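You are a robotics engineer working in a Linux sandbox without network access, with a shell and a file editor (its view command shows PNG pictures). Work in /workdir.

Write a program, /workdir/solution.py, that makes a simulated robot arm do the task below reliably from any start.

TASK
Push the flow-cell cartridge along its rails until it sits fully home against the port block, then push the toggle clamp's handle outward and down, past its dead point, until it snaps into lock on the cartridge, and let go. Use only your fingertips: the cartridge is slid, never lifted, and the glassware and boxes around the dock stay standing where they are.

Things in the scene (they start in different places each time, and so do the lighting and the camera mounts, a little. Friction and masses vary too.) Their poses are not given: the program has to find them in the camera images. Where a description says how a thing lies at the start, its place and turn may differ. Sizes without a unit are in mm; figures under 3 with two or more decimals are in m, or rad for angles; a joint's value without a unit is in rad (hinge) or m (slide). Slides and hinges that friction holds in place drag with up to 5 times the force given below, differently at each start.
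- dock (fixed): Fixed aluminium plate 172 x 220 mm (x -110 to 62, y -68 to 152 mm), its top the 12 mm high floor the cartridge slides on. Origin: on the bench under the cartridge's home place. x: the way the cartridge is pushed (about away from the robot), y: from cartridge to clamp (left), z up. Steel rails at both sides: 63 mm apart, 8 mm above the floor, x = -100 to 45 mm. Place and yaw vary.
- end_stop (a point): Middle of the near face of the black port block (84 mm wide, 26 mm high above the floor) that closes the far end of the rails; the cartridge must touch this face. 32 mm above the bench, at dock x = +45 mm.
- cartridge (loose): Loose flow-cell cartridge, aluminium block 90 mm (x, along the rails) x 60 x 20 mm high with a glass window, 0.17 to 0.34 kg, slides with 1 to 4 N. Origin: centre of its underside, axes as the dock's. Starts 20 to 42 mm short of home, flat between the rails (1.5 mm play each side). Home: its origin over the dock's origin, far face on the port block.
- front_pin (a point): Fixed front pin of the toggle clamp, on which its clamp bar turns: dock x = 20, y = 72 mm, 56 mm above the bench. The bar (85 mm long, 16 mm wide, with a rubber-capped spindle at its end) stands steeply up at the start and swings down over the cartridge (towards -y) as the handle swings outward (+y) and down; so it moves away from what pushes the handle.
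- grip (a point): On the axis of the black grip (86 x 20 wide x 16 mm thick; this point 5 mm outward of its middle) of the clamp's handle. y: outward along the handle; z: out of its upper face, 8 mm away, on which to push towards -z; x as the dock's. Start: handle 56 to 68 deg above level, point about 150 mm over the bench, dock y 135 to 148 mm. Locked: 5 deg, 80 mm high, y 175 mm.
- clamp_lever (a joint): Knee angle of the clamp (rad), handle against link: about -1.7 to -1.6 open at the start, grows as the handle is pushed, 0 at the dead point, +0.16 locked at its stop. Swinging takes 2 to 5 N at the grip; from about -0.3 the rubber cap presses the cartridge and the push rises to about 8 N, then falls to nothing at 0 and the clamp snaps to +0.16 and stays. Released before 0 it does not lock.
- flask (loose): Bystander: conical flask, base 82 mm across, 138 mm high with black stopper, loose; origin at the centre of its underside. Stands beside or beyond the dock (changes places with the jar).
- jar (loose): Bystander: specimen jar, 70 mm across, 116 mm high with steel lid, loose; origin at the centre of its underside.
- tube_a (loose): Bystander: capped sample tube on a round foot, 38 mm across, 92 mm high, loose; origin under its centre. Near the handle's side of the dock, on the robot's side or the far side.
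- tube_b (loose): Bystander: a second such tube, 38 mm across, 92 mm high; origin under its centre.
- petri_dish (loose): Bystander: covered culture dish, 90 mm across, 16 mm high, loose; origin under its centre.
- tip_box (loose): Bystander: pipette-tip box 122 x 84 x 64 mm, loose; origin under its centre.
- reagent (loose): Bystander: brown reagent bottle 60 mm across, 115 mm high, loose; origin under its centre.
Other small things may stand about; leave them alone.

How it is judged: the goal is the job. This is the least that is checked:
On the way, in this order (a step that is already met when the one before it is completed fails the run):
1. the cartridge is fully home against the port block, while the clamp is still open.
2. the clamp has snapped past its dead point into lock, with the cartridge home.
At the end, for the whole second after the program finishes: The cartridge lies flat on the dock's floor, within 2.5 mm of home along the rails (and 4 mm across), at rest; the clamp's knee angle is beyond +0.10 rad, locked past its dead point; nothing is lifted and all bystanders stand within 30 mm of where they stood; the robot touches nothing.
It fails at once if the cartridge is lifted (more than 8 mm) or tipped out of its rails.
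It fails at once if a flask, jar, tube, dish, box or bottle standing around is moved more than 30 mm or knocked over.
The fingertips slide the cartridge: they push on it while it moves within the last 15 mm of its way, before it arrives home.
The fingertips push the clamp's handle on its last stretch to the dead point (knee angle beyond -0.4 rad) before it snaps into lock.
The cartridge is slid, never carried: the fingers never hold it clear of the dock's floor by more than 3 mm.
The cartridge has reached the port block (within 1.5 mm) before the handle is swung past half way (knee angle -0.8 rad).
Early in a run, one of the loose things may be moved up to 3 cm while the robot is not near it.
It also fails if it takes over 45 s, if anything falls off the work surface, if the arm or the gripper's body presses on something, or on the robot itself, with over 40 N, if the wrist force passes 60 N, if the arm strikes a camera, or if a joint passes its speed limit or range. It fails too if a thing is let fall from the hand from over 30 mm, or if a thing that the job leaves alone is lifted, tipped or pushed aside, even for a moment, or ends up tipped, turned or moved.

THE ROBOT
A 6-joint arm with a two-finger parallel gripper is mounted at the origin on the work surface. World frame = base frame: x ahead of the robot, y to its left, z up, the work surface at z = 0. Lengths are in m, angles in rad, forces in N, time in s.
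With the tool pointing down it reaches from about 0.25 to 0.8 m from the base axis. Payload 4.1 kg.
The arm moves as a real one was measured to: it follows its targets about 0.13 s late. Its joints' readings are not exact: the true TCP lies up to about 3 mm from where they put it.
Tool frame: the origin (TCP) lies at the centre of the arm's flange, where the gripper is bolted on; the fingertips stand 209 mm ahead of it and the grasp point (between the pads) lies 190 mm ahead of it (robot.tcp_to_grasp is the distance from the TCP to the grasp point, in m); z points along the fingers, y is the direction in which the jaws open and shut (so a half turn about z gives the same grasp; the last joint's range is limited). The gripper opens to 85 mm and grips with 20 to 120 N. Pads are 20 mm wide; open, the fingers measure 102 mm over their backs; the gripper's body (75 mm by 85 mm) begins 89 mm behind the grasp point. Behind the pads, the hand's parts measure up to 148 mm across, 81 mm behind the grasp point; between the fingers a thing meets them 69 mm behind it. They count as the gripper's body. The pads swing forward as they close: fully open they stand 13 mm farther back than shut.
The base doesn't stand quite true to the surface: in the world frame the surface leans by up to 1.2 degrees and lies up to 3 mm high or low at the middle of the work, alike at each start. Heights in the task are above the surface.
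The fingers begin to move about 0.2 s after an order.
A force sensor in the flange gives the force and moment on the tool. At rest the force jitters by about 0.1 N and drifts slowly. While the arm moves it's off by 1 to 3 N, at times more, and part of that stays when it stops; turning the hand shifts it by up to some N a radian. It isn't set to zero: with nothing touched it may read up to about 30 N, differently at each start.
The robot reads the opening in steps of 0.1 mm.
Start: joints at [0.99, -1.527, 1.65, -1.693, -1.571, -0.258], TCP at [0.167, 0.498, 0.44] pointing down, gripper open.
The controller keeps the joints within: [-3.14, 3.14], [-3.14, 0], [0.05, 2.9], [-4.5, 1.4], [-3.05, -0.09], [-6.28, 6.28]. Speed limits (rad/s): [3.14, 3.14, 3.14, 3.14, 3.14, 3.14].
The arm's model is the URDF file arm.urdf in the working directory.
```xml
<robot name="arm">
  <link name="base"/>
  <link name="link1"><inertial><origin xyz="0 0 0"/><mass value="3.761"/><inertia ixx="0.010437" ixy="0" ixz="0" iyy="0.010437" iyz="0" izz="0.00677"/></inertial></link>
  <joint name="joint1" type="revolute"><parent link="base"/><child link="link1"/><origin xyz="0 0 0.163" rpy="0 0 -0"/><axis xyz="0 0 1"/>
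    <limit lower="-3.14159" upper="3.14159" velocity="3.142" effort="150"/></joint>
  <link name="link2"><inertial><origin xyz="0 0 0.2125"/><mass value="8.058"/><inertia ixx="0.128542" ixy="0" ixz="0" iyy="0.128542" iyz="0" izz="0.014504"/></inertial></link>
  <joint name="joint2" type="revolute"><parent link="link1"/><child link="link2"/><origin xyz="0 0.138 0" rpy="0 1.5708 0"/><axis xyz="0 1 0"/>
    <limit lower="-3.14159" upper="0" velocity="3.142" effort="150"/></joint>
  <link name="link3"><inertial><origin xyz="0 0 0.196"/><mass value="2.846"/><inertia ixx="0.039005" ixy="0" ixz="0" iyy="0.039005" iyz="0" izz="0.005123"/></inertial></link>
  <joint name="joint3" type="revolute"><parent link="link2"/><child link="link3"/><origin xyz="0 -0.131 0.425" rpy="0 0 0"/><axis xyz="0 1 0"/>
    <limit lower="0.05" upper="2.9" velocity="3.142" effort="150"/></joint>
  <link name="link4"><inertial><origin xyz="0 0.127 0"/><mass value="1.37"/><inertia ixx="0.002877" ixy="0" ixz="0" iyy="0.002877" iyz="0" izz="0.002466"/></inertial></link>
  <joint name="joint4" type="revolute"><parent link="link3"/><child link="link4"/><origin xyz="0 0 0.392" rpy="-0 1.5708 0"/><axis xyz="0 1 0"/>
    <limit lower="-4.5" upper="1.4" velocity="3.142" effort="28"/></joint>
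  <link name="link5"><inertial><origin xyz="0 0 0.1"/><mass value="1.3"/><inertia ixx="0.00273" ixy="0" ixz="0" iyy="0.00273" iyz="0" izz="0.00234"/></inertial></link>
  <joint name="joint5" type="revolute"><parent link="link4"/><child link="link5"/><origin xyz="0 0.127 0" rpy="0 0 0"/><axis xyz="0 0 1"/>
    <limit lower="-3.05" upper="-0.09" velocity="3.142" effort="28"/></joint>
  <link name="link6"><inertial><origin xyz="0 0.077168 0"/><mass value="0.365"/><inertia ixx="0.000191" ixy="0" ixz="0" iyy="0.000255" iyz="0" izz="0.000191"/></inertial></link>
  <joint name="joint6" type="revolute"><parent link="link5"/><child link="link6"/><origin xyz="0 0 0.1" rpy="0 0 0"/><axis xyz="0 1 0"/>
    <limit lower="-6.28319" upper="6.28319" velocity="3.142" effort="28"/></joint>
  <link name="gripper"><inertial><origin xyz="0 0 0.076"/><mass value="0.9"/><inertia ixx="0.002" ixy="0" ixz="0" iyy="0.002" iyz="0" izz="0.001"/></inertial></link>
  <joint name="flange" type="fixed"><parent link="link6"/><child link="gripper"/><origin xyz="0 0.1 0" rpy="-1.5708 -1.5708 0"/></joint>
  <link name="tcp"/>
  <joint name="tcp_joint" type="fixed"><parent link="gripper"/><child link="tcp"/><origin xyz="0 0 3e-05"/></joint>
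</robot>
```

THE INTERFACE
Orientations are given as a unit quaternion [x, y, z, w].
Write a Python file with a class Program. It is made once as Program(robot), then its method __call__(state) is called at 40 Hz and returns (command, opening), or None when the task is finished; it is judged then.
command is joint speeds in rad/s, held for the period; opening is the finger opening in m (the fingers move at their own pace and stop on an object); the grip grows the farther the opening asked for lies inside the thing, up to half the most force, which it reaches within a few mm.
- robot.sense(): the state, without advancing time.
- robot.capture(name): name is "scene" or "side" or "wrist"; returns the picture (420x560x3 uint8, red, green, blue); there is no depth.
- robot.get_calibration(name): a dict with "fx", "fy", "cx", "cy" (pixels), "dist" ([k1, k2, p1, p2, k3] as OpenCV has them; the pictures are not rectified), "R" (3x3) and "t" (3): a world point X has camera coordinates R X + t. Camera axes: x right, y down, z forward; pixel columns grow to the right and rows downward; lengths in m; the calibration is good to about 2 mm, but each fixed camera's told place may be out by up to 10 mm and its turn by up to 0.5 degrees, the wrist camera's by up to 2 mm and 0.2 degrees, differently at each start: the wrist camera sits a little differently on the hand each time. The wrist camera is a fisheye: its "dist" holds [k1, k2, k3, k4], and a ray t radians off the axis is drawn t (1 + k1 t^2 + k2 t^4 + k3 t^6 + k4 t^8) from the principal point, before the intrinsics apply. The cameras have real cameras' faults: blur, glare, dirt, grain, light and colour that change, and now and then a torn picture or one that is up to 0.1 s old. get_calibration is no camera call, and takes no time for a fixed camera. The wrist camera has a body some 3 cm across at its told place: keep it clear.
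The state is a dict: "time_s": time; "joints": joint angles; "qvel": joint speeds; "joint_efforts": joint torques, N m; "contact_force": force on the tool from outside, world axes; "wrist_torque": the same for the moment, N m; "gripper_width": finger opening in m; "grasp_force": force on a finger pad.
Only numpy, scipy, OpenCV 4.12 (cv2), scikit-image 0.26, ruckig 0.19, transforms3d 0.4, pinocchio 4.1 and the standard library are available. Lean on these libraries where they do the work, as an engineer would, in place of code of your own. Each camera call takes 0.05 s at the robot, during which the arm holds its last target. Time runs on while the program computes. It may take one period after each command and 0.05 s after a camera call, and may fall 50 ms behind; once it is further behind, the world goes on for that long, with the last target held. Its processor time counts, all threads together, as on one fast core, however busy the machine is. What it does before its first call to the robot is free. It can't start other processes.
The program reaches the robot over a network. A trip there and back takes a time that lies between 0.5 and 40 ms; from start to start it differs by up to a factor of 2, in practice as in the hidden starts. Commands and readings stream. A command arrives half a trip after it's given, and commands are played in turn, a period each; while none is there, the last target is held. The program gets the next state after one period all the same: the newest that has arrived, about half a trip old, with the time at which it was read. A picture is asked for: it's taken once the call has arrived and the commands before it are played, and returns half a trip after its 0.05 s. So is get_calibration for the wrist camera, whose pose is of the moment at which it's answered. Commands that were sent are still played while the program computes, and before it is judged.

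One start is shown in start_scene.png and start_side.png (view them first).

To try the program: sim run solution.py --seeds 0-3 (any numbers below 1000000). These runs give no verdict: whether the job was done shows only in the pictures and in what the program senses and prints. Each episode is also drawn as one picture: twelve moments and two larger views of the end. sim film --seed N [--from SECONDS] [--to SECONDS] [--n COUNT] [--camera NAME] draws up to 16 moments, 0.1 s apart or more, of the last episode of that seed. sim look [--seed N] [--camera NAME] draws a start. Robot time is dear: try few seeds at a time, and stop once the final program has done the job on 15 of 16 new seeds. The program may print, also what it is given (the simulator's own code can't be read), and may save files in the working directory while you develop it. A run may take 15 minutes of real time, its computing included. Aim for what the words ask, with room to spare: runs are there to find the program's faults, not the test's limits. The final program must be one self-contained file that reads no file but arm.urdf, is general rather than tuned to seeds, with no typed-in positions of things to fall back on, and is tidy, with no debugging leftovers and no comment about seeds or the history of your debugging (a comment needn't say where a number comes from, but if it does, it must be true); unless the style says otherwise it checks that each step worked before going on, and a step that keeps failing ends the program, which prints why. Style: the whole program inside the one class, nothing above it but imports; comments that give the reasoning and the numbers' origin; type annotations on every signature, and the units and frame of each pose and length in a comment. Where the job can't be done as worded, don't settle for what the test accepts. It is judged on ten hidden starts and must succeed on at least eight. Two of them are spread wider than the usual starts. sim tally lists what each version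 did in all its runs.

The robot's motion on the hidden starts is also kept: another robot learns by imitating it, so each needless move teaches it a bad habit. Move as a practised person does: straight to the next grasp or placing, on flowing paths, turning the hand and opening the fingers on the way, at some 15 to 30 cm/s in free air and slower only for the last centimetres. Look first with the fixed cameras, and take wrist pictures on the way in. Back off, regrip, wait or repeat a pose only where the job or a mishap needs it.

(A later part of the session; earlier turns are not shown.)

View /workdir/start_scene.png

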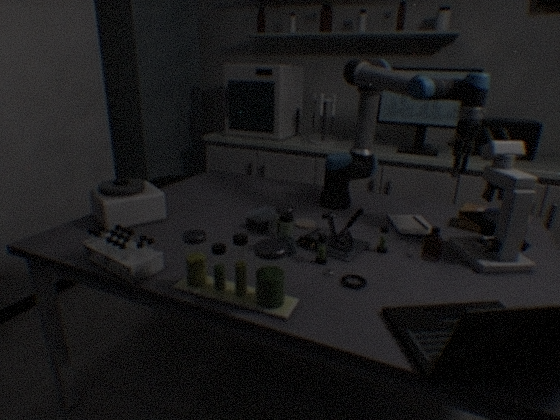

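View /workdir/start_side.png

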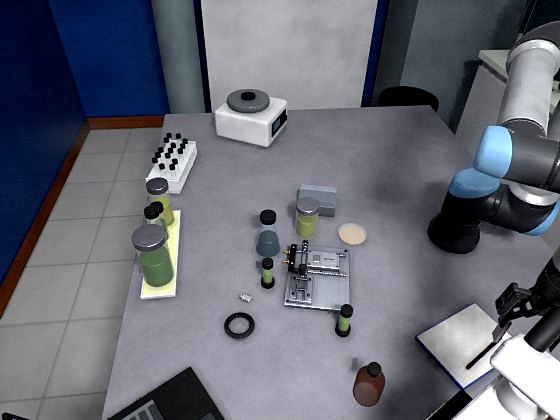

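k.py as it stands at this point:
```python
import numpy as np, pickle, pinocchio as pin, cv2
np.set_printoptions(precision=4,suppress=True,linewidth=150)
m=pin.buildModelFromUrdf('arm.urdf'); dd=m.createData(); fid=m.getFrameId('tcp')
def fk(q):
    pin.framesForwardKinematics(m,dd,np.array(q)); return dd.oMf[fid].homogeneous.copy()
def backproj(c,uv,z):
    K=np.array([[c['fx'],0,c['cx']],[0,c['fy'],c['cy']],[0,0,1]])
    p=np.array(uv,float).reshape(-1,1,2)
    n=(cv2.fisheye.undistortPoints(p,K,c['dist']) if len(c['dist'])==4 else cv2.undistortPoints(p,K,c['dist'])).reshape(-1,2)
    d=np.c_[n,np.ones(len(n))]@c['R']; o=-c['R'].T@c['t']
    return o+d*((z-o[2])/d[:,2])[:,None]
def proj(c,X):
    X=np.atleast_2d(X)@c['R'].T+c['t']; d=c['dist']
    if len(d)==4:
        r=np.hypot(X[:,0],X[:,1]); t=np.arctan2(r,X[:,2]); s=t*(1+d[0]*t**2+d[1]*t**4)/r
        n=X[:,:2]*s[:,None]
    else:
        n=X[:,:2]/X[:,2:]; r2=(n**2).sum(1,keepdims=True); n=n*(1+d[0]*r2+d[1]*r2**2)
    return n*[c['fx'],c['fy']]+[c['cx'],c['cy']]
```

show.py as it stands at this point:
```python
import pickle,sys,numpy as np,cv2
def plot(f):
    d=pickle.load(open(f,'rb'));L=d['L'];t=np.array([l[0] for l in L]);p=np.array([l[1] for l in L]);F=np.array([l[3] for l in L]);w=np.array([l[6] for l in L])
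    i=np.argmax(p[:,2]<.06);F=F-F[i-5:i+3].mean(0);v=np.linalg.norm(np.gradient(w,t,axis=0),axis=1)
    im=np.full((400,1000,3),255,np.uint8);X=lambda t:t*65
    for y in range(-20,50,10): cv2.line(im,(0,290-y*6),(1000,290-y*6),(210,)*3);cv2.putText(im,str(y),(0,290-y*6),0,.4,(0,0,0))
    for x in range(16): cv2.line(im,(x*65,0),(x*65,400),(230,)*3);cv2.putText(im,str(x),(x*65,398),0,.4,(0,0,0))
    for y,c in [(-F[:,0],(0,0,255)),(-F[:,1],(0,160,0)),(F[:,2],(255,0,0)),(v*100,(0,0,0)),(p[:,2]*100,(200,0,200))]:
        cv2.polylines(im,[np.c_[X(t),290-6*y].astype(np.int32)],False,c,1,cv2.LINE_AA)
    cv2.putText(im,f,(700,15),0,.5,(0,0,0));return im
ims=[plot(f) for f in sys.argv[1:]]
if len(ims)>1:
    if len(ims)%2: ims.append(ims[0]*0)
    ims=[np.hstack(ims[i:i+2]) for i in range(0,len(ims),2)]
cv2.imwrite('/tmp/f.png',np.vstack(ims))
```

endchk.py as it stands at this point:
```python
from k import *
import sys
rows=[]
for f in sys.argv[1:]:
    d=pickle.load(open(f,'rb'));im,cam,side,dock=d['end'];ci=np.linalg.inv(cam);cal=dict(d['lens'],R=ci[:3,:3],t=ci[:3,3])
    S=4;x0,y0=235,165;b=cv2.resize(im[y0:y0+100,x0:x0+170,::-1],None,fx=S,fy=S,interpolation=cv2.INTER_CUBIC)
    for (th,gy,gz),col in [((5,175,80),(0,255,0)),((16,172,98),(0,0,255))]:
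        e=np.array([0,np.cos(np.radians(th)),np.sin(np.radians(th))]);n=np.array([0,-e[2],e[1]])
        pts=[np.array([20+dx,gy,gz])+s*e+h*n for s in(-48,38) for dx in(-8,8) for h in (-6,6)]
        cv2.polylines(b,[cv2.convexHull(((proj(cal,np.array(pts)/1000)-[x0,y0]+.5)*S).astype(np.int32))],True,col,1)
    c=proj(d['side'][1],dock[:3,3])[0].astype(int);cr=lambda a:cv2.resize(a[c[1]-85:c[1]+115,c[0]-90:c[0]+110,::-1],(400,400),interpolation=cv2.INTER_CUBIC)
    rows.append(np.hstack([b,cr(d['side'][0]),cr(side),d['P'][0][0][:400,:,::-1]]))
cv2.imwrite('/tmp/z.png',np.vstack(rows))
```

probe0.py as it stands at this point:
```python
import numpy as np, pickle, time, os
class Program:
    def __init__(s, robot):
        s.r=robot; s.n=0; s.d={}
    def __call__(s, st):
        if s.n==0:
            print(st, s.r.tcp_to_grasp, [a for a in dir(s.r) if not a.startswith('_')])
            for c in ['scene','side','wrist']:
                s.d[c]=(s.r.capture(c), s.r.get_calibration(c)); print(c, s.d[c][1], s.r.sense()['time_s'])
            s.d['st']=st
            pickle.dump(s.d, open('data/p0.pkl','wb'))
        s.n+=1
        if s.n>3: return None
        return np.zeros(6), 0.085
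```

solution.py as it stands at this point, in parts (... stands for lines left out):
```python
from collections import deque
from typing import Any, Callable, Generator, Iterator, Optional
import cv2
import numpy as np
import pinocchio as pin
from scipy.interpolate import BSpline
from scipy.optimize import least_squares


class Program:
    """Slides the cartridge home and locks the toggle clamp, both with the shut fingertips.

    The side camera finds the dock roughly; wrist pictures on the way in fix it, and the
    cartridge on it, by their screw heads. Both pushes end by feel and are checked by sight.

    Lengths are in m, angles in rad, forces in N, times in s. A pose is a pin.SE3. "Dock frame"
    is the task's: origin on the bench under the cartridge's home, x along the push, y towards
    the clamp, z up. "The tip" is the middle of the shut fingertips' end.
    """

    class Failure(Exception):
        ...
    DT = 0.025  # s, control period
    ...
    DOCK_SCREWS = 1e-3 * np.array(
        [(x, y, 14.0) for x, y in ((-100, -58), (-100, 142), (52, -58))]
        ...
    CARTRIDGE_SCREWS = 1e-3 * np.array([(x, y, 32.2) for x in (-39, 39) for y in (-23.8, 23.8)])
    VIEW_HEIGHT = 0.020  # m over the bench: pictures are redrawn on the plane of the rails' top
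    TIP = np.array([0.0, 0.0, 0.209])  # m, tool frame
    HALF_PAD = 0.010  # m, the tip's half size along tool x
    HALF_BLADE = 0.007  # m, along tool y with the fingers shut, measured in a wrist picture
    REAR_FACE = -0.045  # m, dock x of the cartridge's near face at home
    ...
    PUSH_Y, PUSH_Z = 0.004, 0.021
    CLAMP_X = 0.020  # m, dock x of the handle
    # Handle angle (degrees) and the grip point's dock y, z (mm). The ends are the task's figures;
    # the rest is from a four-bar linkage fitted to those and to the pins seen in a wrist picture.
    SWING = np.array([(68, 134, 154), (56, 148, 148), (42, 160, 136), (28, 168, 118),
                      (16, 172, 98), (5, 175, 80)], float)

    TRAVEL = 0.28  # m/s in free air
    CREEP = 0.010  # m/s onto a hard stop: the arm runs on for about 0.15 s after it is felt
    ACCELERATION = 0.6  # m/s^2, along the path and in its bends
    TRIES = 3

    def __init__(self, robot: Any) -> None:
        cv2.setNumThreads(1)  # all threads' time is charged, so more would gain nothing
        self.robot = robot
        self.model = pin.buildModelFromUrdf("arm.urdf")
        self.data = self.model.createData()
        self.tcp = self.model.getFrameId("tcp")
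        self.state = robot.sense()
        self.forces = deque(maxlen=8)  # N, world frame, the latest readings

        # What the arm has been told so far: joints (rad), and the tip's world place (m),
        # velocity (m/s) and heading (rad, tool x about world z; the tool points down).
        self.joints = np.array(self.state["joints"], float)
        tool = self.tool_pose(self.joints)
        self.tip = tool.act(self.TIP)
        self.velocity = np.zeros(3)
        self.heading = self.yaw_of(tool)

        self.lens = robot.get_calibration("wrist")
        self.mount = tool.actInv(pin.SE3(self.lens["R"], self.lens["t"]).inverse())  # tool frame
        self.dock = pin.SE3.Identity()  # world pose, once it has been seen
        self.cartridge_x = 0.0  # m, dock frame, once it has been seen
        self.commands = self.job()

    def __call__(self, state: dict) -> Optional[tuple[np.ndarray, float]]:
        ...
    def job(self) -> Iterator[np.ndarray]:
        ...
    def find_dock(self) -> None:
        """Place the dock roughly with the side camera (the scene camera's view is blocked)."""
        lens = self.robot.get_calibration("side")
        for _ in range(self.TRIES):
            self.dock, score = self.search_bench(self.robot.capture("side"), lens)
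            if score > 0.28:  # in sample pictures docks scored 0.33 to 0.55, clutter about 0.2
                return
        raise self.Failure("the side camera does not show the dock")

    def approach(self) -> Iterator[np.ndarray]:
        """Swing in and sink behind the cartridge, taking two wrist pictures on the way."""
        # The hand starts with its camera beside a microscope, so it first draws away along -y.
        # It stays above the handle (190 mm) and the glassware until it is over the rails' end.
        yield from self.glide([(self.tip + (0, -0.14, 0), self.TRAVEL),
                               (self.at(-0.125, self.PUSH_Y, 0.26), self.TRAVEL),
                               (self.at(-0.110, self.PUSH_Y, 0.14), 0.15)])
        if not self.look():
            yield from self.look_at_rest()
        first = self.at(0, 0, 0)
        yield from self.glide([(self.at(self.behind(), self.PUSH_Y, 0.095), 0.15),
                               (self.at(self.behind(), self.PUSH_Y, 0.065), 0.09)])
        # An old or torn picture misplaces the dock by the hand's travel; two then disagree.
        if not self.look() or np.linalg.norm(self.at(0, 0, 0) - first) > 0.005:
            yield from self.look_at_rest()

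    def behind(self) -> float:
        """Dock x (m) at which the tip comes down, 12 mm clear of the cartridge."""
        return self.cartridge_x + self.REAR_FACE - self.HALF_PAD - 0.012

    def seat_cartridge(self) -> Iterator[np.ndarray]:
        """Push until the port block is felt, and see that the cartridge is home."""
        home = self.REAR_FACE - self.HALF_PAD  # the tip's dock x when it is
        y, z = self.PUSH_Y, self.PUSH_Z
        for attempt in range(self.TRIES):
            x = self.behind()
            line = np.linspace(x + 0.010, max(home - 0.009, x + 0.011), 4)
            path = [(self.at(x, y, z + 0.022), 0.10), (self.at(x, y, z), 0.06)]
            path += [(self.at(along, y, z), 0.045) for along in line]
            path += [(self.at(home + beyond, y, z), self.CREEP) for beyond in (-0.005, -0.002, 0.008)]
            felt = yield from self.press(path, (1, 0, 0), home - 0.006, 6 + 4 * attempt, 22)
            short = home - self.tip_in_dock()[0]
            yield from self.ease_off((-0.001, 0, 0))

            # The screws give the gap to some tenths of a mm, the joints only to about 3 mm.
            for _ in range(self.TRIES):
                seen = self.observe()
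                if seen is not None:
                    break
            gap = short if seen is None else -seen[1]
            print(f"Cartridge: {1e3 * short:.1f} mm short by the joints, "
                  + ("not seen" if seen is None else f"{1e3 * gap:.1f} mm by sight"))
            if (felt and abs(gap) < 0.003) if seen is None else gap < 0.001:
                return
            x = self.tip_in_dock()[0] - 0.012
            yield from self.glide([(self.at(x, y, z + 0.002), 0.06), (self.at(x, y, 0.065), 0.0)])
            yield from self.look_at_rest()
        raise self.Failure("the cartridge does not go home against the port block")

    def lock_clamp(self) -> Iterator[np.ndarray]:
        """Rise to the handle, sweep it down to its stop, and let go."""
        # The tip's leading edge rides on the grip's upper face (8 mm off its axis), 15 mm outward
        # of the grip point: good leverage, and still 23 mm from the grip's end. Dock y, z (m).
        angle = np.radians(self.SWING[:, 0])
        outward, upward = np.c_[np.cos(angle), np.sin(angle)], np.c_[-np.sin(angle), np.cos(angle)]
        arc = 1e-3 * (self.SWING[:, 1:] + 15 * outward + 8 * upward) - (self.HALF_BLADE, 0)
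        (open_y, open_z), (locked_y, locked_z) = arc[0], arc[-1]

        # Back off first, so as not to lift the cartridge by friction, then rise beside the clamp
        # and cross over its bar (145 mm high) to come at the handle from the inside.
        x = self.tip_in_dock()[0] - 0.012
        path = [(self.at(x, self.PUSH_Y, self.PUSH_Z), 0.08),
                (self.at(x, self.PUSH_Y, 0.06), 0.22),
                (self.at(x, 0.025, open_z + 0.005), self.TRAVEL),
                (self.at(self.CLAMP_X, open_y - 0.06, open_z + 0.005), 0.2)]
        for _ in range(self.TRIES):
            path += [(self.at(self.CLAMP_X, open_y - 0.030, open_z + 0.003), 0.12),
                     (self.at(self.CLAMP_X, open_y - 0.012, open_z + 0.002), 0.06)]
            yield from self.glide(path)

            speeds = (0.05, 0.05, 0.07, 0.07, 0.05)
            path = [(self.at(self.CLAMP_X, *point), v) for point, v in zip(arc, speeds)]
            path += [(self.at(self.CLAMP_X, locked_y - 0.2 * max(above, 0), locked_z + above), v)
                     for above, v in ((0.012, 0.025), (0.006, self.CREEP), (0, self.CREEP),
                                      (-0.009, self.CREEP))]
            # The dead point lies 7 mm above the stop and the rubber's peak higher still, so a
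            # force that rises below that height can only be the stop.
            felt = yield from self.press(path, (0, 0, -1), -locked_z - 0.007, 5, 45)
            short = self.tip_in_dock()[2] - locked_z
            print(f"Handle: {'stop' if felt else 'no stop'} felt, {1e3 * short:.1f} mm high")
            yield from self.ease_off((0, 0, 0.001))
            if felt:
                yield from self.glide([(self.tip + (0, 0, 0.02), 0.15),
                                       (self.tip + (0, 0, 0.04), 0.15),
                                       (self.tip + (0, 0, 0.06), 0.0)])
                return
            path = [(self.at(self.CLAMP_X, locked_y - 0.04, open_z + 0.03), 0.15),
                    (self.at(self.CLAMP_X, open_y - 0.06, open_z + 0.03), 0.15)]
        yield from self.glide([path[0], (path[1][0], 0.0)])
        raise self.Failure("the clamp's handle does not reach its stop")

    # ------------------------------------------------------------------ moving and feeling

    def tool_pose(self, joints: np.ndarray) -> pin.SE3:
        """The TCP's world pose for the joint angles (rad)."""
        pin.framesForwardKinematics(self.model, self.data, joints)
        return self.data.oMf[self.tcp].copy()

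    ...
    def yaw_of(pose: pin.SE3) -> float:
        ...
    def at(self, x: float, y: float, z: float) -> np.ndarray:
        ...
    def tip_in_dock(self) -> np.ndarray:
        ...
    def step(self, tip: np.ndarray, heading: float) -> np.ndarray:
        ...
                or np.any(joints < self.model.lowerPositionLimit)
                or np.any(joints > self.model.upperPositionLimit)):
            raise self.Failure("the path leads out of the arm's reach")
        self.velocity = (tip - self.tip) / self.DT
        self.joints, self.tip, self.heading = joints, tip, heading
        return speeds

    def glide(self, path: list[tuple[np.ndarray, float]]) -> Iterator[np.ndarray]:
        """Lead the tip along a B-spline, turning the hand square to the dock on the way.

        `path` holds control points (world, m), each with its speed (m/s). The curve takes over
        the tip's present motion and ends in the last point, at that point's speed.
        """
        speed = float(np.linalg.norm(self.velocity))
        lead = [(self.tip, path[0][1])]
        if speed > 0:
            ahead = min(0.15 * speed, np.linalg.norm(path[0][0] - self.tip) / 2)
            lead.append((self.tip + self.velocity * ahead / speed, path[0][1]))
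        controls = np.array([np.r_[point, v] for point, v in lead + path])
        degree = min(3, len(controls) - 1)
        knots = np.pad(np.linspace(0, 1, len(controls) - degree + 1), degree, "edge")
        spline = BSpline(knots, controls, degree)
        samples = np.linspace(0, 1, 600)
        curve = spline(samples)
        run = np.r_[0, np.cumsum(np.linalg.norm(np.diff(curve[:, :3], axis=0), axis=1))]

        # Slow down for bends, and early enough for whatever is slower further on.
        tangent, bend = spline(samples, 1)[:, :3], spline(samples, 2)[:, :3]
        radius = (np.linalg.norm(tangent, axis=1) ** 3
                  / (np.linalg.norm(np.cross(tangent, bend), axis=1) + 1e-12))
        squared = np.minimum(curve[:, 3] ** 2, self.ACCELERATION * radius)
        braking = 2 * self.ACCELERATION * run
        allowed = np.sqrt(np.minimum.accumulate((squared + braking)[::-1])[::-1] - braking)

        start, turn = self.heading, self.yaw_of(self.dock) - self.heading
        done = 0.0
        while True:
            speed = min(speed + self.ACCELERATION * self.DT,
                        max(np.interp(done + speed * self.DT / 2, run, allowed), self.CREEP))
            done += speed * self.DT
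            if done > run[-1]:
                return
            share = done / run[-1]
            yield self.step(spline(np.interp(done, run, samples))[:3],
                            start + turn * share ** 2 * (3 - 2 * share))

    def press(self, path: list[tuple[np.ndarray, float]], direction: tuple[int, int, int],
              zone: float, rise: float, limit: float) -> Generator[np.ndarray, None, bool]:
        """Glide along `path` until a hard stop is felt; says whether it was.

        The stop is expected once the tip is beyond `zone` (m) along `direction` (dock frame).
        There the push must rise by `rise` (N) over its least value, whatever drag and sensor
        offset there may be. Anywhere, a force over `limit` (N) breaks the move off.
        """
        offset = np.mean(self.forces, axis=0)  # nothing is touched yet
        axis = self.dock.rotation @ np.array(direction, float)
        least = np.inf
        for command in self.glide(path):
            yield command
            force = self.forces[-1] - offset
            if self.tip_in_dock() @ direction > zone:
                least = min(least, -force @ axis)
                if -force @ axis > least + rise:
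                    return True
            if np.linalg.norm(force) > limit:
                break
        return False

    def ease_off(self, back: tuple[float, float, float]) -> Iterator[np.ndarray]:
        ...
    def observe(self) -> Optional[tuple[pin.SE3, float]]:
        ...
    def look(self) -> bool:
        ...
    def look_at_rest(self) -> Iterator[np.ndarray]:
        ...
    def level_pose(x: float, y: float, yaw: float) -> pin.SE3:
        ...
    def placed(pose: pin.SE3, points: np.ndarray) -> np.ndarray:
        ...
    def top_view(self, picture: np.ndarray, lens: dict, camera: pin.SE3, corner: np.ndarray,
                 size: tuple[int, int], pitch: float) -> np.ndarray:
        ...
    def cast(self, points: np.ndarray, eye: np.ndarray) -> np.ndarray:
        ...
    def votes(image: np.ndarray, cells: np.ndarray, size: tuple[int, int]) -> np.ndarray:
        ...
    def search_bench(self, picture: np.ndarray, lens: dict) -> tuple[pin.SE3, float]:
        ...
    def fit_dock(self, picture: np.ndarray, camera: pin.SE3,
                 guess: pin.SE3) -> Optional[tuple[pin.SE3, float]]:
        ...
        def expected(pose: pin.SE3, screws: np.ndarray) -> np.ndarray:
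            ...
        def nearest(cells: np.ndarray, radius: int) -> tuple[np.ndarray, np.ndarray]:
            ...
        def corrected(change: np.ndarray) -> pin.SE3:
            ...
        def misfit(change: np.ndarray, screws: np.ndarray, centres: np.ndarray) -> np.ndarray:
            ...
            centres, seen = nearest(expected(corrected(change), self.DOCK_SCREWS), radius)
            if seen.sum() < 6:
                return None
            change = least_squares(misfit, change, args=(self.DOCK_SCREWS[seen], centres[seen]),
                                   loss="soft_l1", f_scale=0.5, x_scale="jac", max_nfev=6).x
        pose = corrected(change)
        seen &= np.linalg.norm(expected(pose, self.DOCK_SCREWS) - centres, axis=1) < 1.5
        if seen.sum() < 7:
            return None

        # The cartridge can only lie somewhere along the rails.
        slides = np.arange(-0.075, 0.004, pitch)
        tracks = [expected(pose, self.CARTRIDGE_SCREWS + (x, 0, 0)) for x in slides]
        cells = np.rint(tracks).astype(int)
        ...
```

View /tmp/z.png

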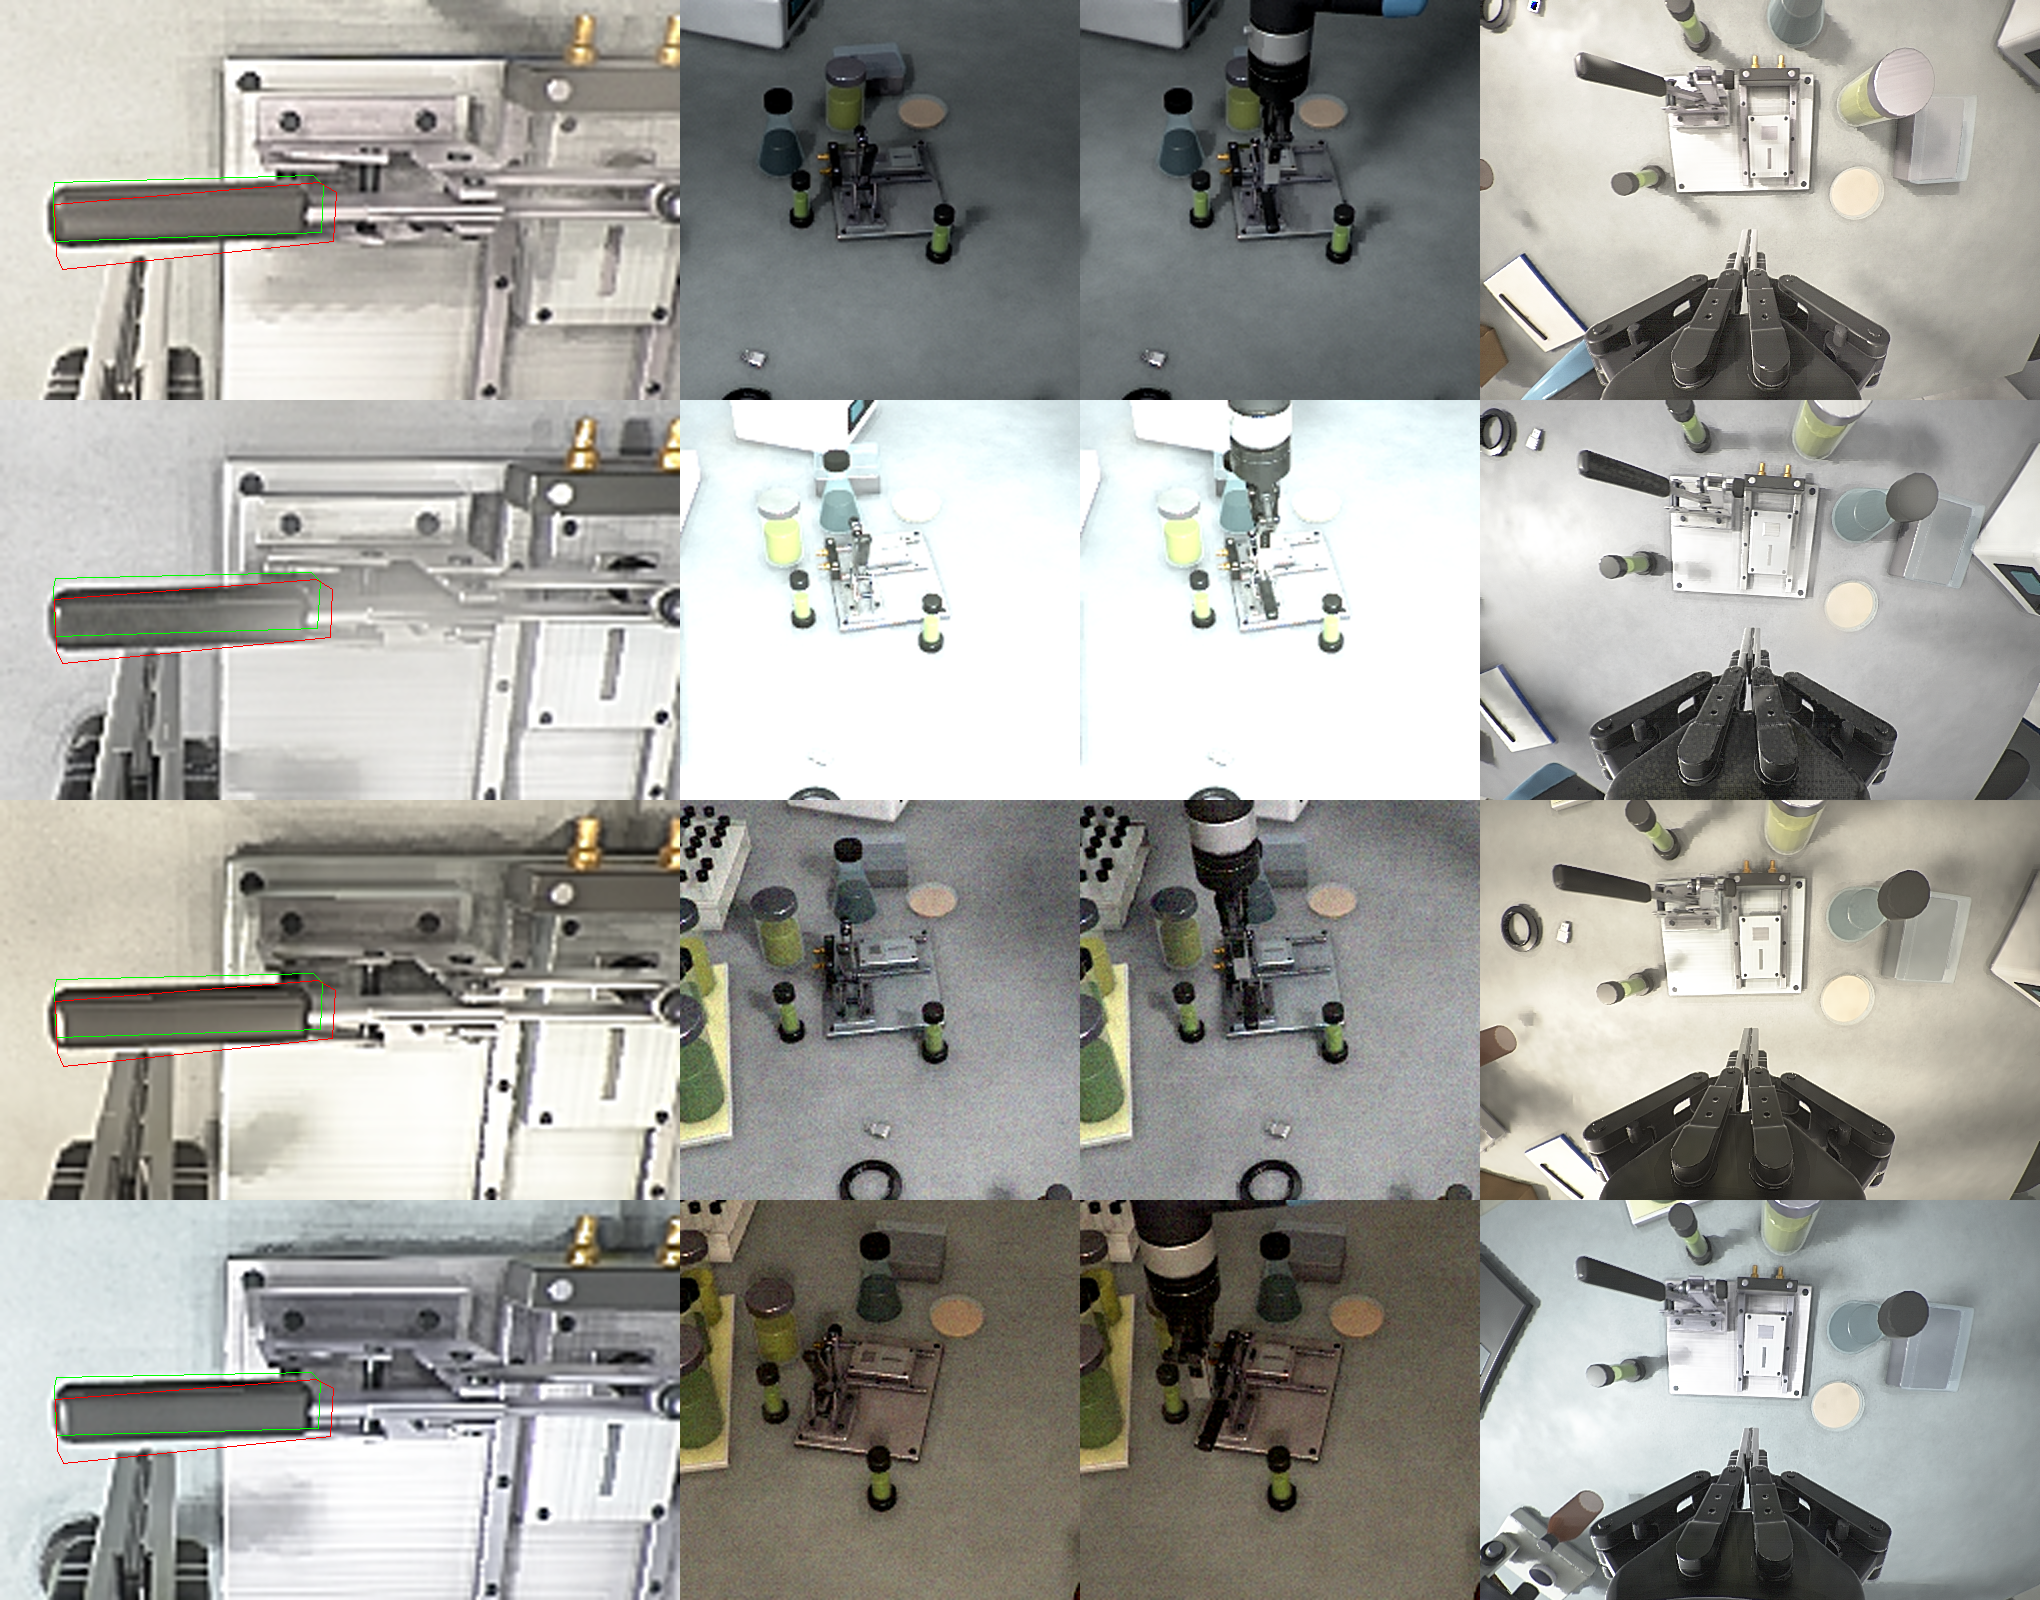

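```bash
cd /workdir; cat > t_rob.py <<'E'
from k import *
import glob,time
src=open('solution.py').read().replace("        if seen.sum() < 7:","        self.N=(seen.sum(),seen.astype(int),best)\n        if seen.sum() < 7:")
exec(src); p=Program.__new__(Program); rng=np.random.default_rng(0); cv2.setNumThreads(1)
st={}
for f in glob.glob('data/run_*')+glob.glob('old/run_*'):
    d=pickle.load(open(f,'rb'));p.lens=d['lens']
    for j,(im,cam,g,t) in enumerate(d['P'][:3]):
        cam=pin.SE3(cam);t=time.time();ref=p.fit_dock(im,cam,pin.SE3(g));t=time.time()-t;print(f,j,p.N,round(t,3))
        if ref is None: continue
        def T(name,img,guess):
            r=p.fit_dock(img,cam,guess);s=st.setdefault(name,[0,0,0])
            s[1 if r is None else 0 if np.linalg.norm(r[0].translation-ref[0].translation)<.004 and abs(r[1]-ref[1])<.001 else 2]+=1
        for k in range(4):
            T('offset',im,ref[0]*p.level_pose(*rng.uniform(-.035,.035,2),rng.uniform(-.15,.15)))
            for _ in range(3):
              a=rng.uniform(0,6.3);T('wrong',im,ref[0]*p.level_pose(*(rng.uniform(.06,.15)*np.array([np.cos(a),np.sin(a)])),rng.uniform(-.3,.3)))
            T('noise',np.clip(im*.4+rng.normal(0,8,im.shape),0,255).astype(np.uint8),ref[0])
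        T('blur',cv2.GaussianBlur(im,(0,0),1.5),ref[0]);T('bright',np.clip(im*1.5,0,255).astype(np.uint8),ref[0]);T('haze',(im*.5+125).astype(np.uint8),ref[0])
print('ok/none/bad',st)
E
python3 t_rob.py
```

```text
data/run_652_6.pkl 0 (np.int64(11), array([1, 1, 1, 1, 1, 1, 1, 1, 1, 1, 1]), 8.239529609680176) 0.177
data/run_652_6.pkl 1 (np.int64(9), array([1, 1, 1, 1, 1, 1, 1, 1, 1, 0, 0]), 8.010741233825684) 0.034
data/run_652_6.pkl 2 (np.int64(9), array([1, 1, 1, 1, 1, 1, 1, 1, 1, 0, 0]), 7.780066967010498) 0.026
data/run_628_-150.pkl 0 (np.int64(11), array([1, 1, 1, 1, 1, 1, 1, 1, 1, 1, 1]), 8.067193984985352) 0.028
data/run_628_-150.pkl 1 (np.int64(10), array([1, 1, 1, 1, 1, 1, 1, 1, 1, 1, 0]), 7.919257164001465) 0.036
data/run_628_-150.pkl 2 (np.int64(8), array([0, 1, 1, 1, 1, 1, 1, 1, 1, 0, 0]), 7.25560188293457) 0.024
data/run_532_-198.pkl 0 (np.int64(11), array([1, 1, 1, 1, 1, 1, 1, 1, 1, 1, 1]), 7.871433258056641) 0.026
data/run_532_-198.pkl 1 (np.int64(9), array([1, 1, 1, 1, 1, 0, 1, 1, 1, 1, 0]), 7.42457389831543) 0.026
data/run_532_-198.pkl 2 (np.int64(7), array([0, 1, 1, 1, 1, 1, 1, 0, 1, 0, 0]), 6.720061302185059) 0.027
data/run_421_-156.pkl 0 (np.int64(11), array([1, 1, 1, 1, 1, 1, 1, 1, 1, 1, 1]), 8.220115661621094) 0.028
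data/run_421_-156.pkl 1 (np.int64(11), array([1, 1, 1, 1, 1, 1, 1, 1, 1, 1, 1]), 8.254569053649902) 0.026
data/run_421_-156.pkl 2 (np.int64(9), array([0, 1, 1, 1, 1, 1, 1, 1, 1, 1, 0]), 7.660212993621826) 0.024
old/run_604_131.pkl 0 (np.int64(11), array([1, 1, 1, 1, 1, 1, 1, 1, 1, 1, 1]), 6.7493510246276855) 0.027
old/run_604_131.pkl 1 (np.int64(11), array([1, 1, 1, 1, 1, 1, 1, 1, 1, 1, 1]), 6.500646591186523) 0.033
old/run_604_131.pkl 2 (np.int64(10), array([1, 1, 1, 1, 1, 1, 1, 1, 1, 1, 0]), 6.22080135345459) 0.035
ok/none/bad {'offset': [60, 0, 0], 'wrong': [0, 180, 0], 'noise': [60, 0, 0], 'blur': [13, 2, 0], 'bright': [14, 1, 0], 'haze': [15, 0, 0]}
```

```bash
cd /workdir; python3 - <<'E'
s=open('solution.py').read()
def rep(a,b):
    global s
    assert s.count(a)==1,a
    s=s.replace(a,b)
rep("cartridge on it, by their screw heads. Both pushes end by feel and are checked by sight.",
    "cartridge on it, by their screw heads. Each push ends when its hard stop is felt. The\n    cartridge's seat is then checked by sight, the clamp's lock by the height of its stop.")
rep("CREEP = 0.010  # m/s onto a hard stop: the arm runs on for about 0.15 s after it is felt","CREEP = 0.012  # m/s onto a hard stop: the lagging arm presses on briefly after it is felt")
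rep("""        self.robot = robot
""","""        # The solver's first use is slow; here it costs nothing, later it would stall the arm.
        least_squares(np.sin, np.ones(6), loss="soft_l1", x_scale="jac")
        self.robot = robot
""")
a=s.index('        lens = self.robot.get_calibration("side")'); b=s.index("    def approach")
s=s[:a]+'''        lens = self.robot.get_calibration("side")
        # In sample pictures docks scored 0.33 to 0.55 and the best clutter mostly under 0.25.
        # A match in between gets further pictures; the wrist camera must confirm it anyway.
        best = 0.0
        for _ in range(self.TRIES):
            pose, score = self.search_bench(self.robot.capture("side"), lens)
            if score > best:
                self.dock, best = pose, score
            if best > 0.3:
                break
        if best < 0.25:
            raise self.Failure("the side camera does not show the dock")

'''+s[b:]
rep("return self.cartridge_x + self.REAR_FACE","return min(self.cartridge_x, 0.0) + self.REAR_FACE")
rep("""            line = np.linspace(x + 0.010, max(home - 0.009, x + 0.011), 4)
""","")
rep("""            path += [(self.at(along, y, z), 0.045) for along in line]
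            path += [(self.at(home + beyond, y, z), self.CREEP) for beyond in (-0.005, -0.002, 0.008)]
            felt = yield from self.press(path, (1, 0, 0), home - 0.006, 6 + 4 * attempt, 22)
""","""            path += [(self.at(on, y, z), 0.05) for on in np.linspace(x, home - 0.009, 5)[1:]]
            path += [(self.at(home + on, y, z), self.CREEP) for on in (-0.006, -0.003, 0.008)]
            # 6 N stands clear of the sensor's 1 to 3 N error; a further try presses harder.
            felt = yield from self.press(path, (1, 0, 0), zone=home - 0.006,
                                         rise=6 + 4 * attempt, limit=25)
""")
rep("""            gap = short if seen is None else -seen[1]
            print(f"Cartridge: {1e3 * short:.1f} mm short by the joints, "
                  + ("not seen" if seen is None else f"{1e3 * gap:.1f} mm by sight"))
            if (felt and abs(gap) < 0.003) if seen is None else gap < 0.001:
                return
""","""            if seen is None:
                seated = felt and abs(short) < 0.003
                print(f"Cartridge not seen; the tip stopped {1e3 * short:.1f} mm short of home")
            else:
                seated = seen[1] > -0.001
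                print(f"Cartridge seen {-1e3 * seen[1]:.1f} mm short of home")
            if seated:
                return
""")
rep("""        for _ in range(self.TRIES):
            path += [(self.at(self.CLAMP_X, open_y - 0.030""","""        for attempt in range(self.TRIES):
            path += [(self.at(self.CLAMP_X, open_y - 0.030""")
a=s.index("            speeds = (0.05, 0.05"); b=s.index("    # ------------------------------------------------------------------ moving")
s=s[:a]+'''            path = [(self.at(self.CLAMP_X, *point), speed)
                    for point, speed in zip(arc[:-1], (0.06, 0.06, 0.08, 0.08, 0.06))]
            # The last stretch runs on past the expected stop, and farther on each further try.
            ending = ((-0.002, 0.011, 0.03), (-0.001, 0.005, self.CREEP), (0, 0, self.CREEP),
                      (0, -0.009 - 0.004 * attempt, self.CREEP))
            path += [(self.at(self.CLAMP_X, locked_y + dy, locked_z + dz), speed)
                     for dy, dz, speed in ending]
            # By the linkage the dead point lies 7 mm above the stop and the rubber's peak higher
            # still, so a force that rises below that height can only be the stop. The limit
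            # allows for a stiff hinge (5 x 5 N) plus the tip's friction.
            felt = yield from self.press(path, (0, 0, -1), zone=-locked_z - 0.007,
                                         rise=5, limit=42)
            short = self.tip_in_dock()[2] - locked_z
            print(f"Handle: {'stop' if felt else 'no stop'} felt, "
                  f"{1e3 * short:.1f} mm above the locked height")
            yield from self.ease_off((0, 0, 0.001))
            if felt:
                yield from self.rise(0.05)
                return
            # The handle may stand anywhere now, so go round above its whole swing.
            path = [(self.at(self.CLAMP_X, locked_y - 0.05, open_z + 0.03), 0.15),
                    (self.at(self.CLAMP_X, open_y - 0.06, open_z + 0.03), 0.15)]
        yield from self.rise(0.05)
        raise self.Failure("the clamp's handle does not reach its stop")

'''+s[b:]
rep("""    def press(self""",'''    def rise(self, height: float) -> Iterator[np.ndarray]:
        """Move the tip straight up by `height` (m) and stop."""
        yield from self.glide([(self.tip + (0, 0, height * share), speed)
                               for share, speed in ((0.4, 0.2), (0.9, 0.2), (1.0, 0.0))])

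    def press(self''')
rep("""        for _ in range(self.TRIES):
            for _ in range(10):
""","""        for attempt in range(self.TRIES):
            if attempt:
                yield from self.rise(0.04)  # from there glare and dirt fall on other places
            for _ in range(10):
""")
rep("if seen.sum() < 7:\n","if seen.sum() < 6:  # of 11; from close by the clamp and the hand hide some\n")
open('solution.py','w').write(s)
E
sed -i 's/"        if seen.sum() < 7:","        self.N=(seen.sum(),seen.astype(int),best)\\n        if seen.sum() < 7:"/"        if seen.sum() < 6:  #","        self.N=(seen.sum(),seen.astype(int),best)\\n        if seen.sum() < 6:  #"/; s/^st={}/st={}; least_squares(np.sin, np.ones(6), loss="soft_l1", x_scale="jac")/; s/for _ in range(3):/for _ in range(10):/' t_rob.py; python3 t_rob.py | sed -n '1,2p;$p'
cat > t_prof.py <<'E'
from k import *
import glob,cProfile,pstats
exec(open('solution.py').read()); p=Program.__new__(Program); cv2.setNumThreads(1); least_squares(np.sin, np.ones(6), loss="soft_l1", x_scale="jac")
d=pickle.load(open(glob.glob('data/run_*')[0],'rb'));p.lens=d['lens'];im,cam,g,t=d['P'][0]
p.search_bench(*d['side'])
cProfile.run('p.fit_dock(im,pin.SE3(cam),pin.SE3(g))','/tmp/pr');pstats.Stats('/tmp/pr').sort_stats('tottime').print_stats(5)
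E
python3 t_prof.py | tail -12
```

```text
data/run_652_6.pkl 0 (np.int64(11), array([1, 1, 1, 1, 1, 1, 1, 1, 1, 1, 1]), 8.239529609680176) 0.098
data/run_652_6.pkl 1 (np.int64(9), array([1, 1, 1, 1, 1, 1, 1, 1, 1, 0, 0]), 8.010741233825684) 0.033
ok/none/bad {'offset': [60, 0, 0], 'wrong': [1, 597, 2], 'noise': [60, 0, 0], 'blur': [13, 2, 0], 'bright': [15, 0, 0], 'haze': [15, 0, 0]}

   Ordered by: internal time
   List reduced from 216 to 5 due to restriction <5>

   ncalls  tottime  percall  cumtime  percall filename:lineno(function)
        1    0.007    0.007    0.007    0.007 {initUndistortRectifyMap}
       26    0.006    0.000    0.006    0.000 {moments}
        1    0.005    0.005    0.016    0.016 <string>:364(top_view)
       63    0.004    0.000    0.005    0.000 <string>:386(votes)
        1    0.004    0.004    0.051    0.051 <string>:438(fit_dock)
```

```bash
cd /workdir; sed -i 's/if seen.sum() < 6:  # of 11/if seen.sum() < 7:  # of 11/' solution.py
cat > fault.py <<'E'

_Dev = Program
class Program(_Dev):
    nl=0; npr=0
    def look(s):
        s.nl+=1
        ok=super().look()
        return ok and s.nl not in (2,3)
    def press(s,path,direction,**k):
        s.npr+=1
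        if s.npr==1: path=path[:-3]+[(s.at(-0.059,s.PUSH_Y,s.PUSH_Z),0.0)]
        if s.npr==3: path=path[:4]+[(path[4][0],0.0)]
        return (yield from super().press(path,direction,**k))
E
mv data/run_* old/; cat solution.py devtail.py fault.py > devf.py; sim run devf.py --seeds 8; python3 show.py data/run_*; python3 endchk.py data/run_*
```

View /tmp/z.png

```text
seed 8: ran (20.83 s, 0.28 s of it while the program computed)
  peaks (forces smoothed over 0.04 s; joint_speed as a share of its limit): {'wrist_N': 23.82, 'joint_speed': 0.29}
  printed:
    side [0.457 0.012 0.   ] 12 0.34
      look t=2.90 (array([468.7,  25.2,  -4.5]), array([ 0.1,  0.3, 13. ]), -23.0) 0.039
      look t=3.66 (array([467.7,  26.5,  -4.4]), array([ 0.3,  0.4, 13.2]), -22.9) 0.029
      look t=3.99 (array([467.6,  26. ,  -4.3]), array([-0.3,  1. , 13.2]), -23.2) 0.042
      look t=4.83 (array([467.8,  26.3,  -3.7]), array([ 0.2,  0.4, 13.2]), -23.2) 0.026
      look t=6.65 (array([467.5,  26.9,  -1.7]), array([ 0.1, -0.7, 13.3]), -5.9) 0.034
    Cartridge seen 5.9 mm short of home
      look t=8.93 (array([467.4,  26.4,  -3.3]), array([-0. ,  0.2, 13.2]), -5.6) 0.033
      look t=10.62 (array([467.7,  27.1,  -2. ]), array([ 0.1, -0.7, 13.4]), 0.0) 0.028
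    Cartridge seen -0.0 mm short of home
    Handle: no stop felt, 22.8 mm above the locked height
    Handle: stop felt, 1.5 mm above the locked height
    data/run_457_12.pkl
seed 8 drawn, picture: /workdir/pics/film_8_8.png
1 run
```

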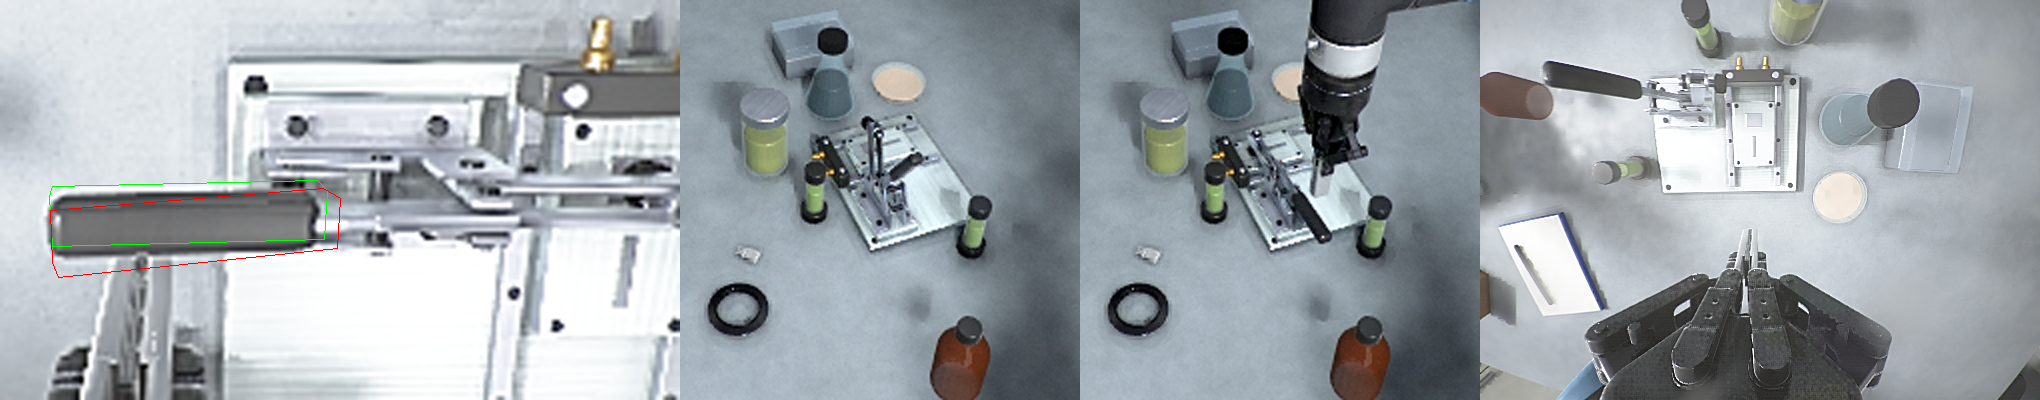

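```bash
cd /workdir; python3 - <<'E'
s=open('solution.py').read()
def rep(a,b):
    global s
    assert s.count(a)==1,a
    s=s.replace(a,b)
rep("""    def glide(self, path: list[tuple[np.ndarray, float]]) -> Iterator[np.ndarray]:""",
"""    def glide(self, path: list[tuple[np.ndarray, float]],
              halt: bool = False) -> Iterator[np.ndarray]:""")
rep("ends in the last point, at that point's speed.","ends in the last point: at its speed, or at rest if `halt`.")
rep("""        braking = 2""","""        if halt:
            squared[-1] = 0.0
        braking = 2""")
rep("""        yield from self.glide([(self.tip + (0, 0, height * share), speed)
                               for share, speed in ((0.4, 0.2), (0.9, 0.2), (1.0, 0.0))])
""","""        yield from self.glide([(self.tip + (0, 0, height), self.TRAVEL)], halt=True)
""")
rep("""self.glide([(self.at(x, y, z + 0.002), 0.06), (self.at(x, y, 0.065), 0.0)])""",
"""self.glide([(self.at(x, y, z), 0.08), (self.at(x, y, 0.08), 0.15)],
                                  halt=True)""")
open('solution.py','w').write(s)
E
cat > mock.py <<'E'
from k import *
import itertools,io,contextlib
from solution import Program
cal=pickle.load(open('data/p0.pkl','rb'));q0=cal['st']['joints']
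class Rb:
    def sense(s): return dict(joints=q0,time_s=0,contact_force=np.zeros(3))
    def get_calibration(s,n): return cal[n][1]
class M(Program):
    def find_dock(s): s.dock=s.true*s.level_pose(.015,-.015,.06)
    def observe(s): return s.true,(-.042 if s.tip_in_dock()[2]>.04 else 0.)
res=[]
for x,y,yaw in itertools.product([.36,.52,.70],[-.3,0,.22],[-40,0,40]):
    p=M(Rb());p.true=p.level_pose(x,y,np.radians(yaw));q=q0.copy();T=[];vm=0;cam=[];Q=[]
    with contextlib.redirect_stdout(io.StringIO()) as o:
      while True:
        t=p.true.actInv(p.tool_pose(q).act(p.TIP));F=np.zeros(3)
        if t[2]<.03 and t[0]>-.055:F[0]=-(t[0]+.055)*1e4
        if t[1]>.17 and t[0]>0 and t[2]<.0893:F[2]=(.0893-t[2])*1e4
        r=p(dict(joints=q.copy(),time_s=0,contact_force=p.true.rotation@F))
        if r is None:break
        q=q+r[0]*.025;T.append(t);vm=max(vm,abs(r[0]).max());cam.append((p.tool_pose(q)*p.mount).translation.copy());Q.append(q)
    T=np.array(T);cam=np.array(cam);k=np.argmax(T[:,2]<.03)
    seg=lambda P,a,b:min(np.linalg.norm(P-(np.array(a)+u*(np.array(b)-a)),axis=1).min() for u in np.linspace(0,1,20))
    A=T[:k];low=A[A[:,2]<.16]
    print(x,y,yaw,'t',len(T)/40,'vmax %.2f'%vm,'handle %.0f'%(1e3*seg(A,[.02,.12,.11],[.02,.16,.19])),'bar %.0f'%(1e3*seg(T,[.02,.07,.06],[.02,.075,.141])),'low y<%.0f'%(1e3*abs(low[:,1]).max()),'cam dx %.0f'%(1e3*(cam[np.argmax(cam[:,1]<.50),0]-cam[0,0])),'q3',np.array(Q)[:,2].min().round(2),np.array(Q)[:,2].max().round(2),'Stopped' in o.getvalue(),o.getvalue().count('\n'))
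E
python3 mock.py
```

```text
0.36 -0.3 -40 t 10.625 vmax 1.31 handle 175 bar 34 low y<18 cam dx 7 q3 1.65 2.42 False 2
0.36 -0.3 0 t 10.9 vmax 1.41 handle 147 bar 34 low y<18 cam dx 5 q3 1.65 2.35 False 2
0.36 -0.3 40 t 11.15 vmax 1.32 handle 33 bar 34 low y<18 cam dx 5 q3 1.65 2.43 False 2
0.36 0 -40 t 9.5 vmax 0.97 handle 175 bar 34 low y<18 cam dx 13 q3 1.65 2.57 False 2
0.36 0 0 t 9.75 vmax 1.11 handle 164 bar 34 low y<18 cam dx 8 q3 1.65 2.64 False 2
0.36 0 40 t 9.975 vmax 1.08 handle 54 bar 34 low y<18 cam dx 7 q3 1.65 2.59 False 2
0.36 0.22 -40 t 8.775 vmax 1.77 handle 175 bar 34 low y<18 cam dx 21 q3 1.62 2.32 False 2
0.36 0.22 0 t 8.95 vmax 0.77 handle 175 bar 34 low y<18 cam dx 15 q3 1.65 2.47 False 2
0.36 0.22 40 t 9.2 vmax 0.82 handle 86 bar 34 low y<18 cam dx 11 q3 1.65 2.52 False 2
0.52 -0.3 -40 t 10.8 vmax 0.94 handle 175 bar 34 low y<18 cam dx 14 q3 1.38 2.08 False 2
0.52 -0.3 0 t 11.05 vmax 1.01 handle 175 bar 34 low y<18 cam dx 11 q3 1.62 2.1 False 2
0.52 -0.3 40 t 11.3 vmax 0.99 handle 64 bar 34 low y<18 cam dx 13 q3 1.63 2.12 False 2
0.52 0 -40 t 9.75 vmax 0.76 handle 175 bar 34 low y<18 cam dx 20 q3 1.42 2.21 False 2
0.52 0 0 t 9.95 vmax 0.81 handle 175 bar 34 low y<18 cam dx 16 q3 1.65 2.29 False 2
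0.52 0 40 t 10.225 vmax 0.82 handle 103 bar 34 low y<18 cam dx 17 q3 1.65 2.23 False 2
0.52 0.22 -40 t 9.15 vmax 1.26 handle 175 bar 34 low y<18 cam dx 31 q3 1.14 1.99 False 2
0.52 0.22 0 t 9.3 vmax 0.73 handle 175 bar 34 low y<18 cam dx 23 q3 1.39 2.15 False 2
0.52 0.22 40 t 9.525 vmax 0.70 handle 156 bar 34 low y<18 cam dx 23 q3 1.65 2.17 False 2
0.7 -0.3 -40 t 11.125 vmax 1.16 handle 175 bar 34 low y<18 cam dx 23 q3 0.49 1.98 False 2
0.7 -0.3 0 t 11.325 vmax 0.82 handle 175 bar 34 low y<18 cam dx 20 q3 1.02 2.01 False 2
0.7 -0.3 40 t 11.6 vmax 0.82 handle 99 bar 34 low y<18 cam dx 19 q3 1.12 2.0 False 2
0.7 0 -40 t 10.2 vmax 0.99 handle 174 bar 34 low y<18 cam dx 32 q3 0.56 1.87 False 2
0.7 0 0 t 10.375 vmax 0.83 handle 175 bar 34 low y<18 cam dx 27 q3 1.11 1.91 False 2
0.7 0 40 t 10.625 vmax 0.71 handle 143 bar 34 low y<18 cam dx 25 q3 1.35 1.91 False 2
0.7 0.22 -40 t 7.275 vmax 1.92 handle 174 bar 34 low y<19 cam dx 42 q3 0.06 1.78 True 2
0.7 0.22 0 t 9.825 vmax 1.05 handle 175 bar 34 low y<18 cam dx 35 q3 0.69 1.81 False 2
0.7 0.22 40 t 10.05 vmax 0.65 handle 175 bar 34 low y<18 cam dx 32 q3 1.14 1.83 False 2
```

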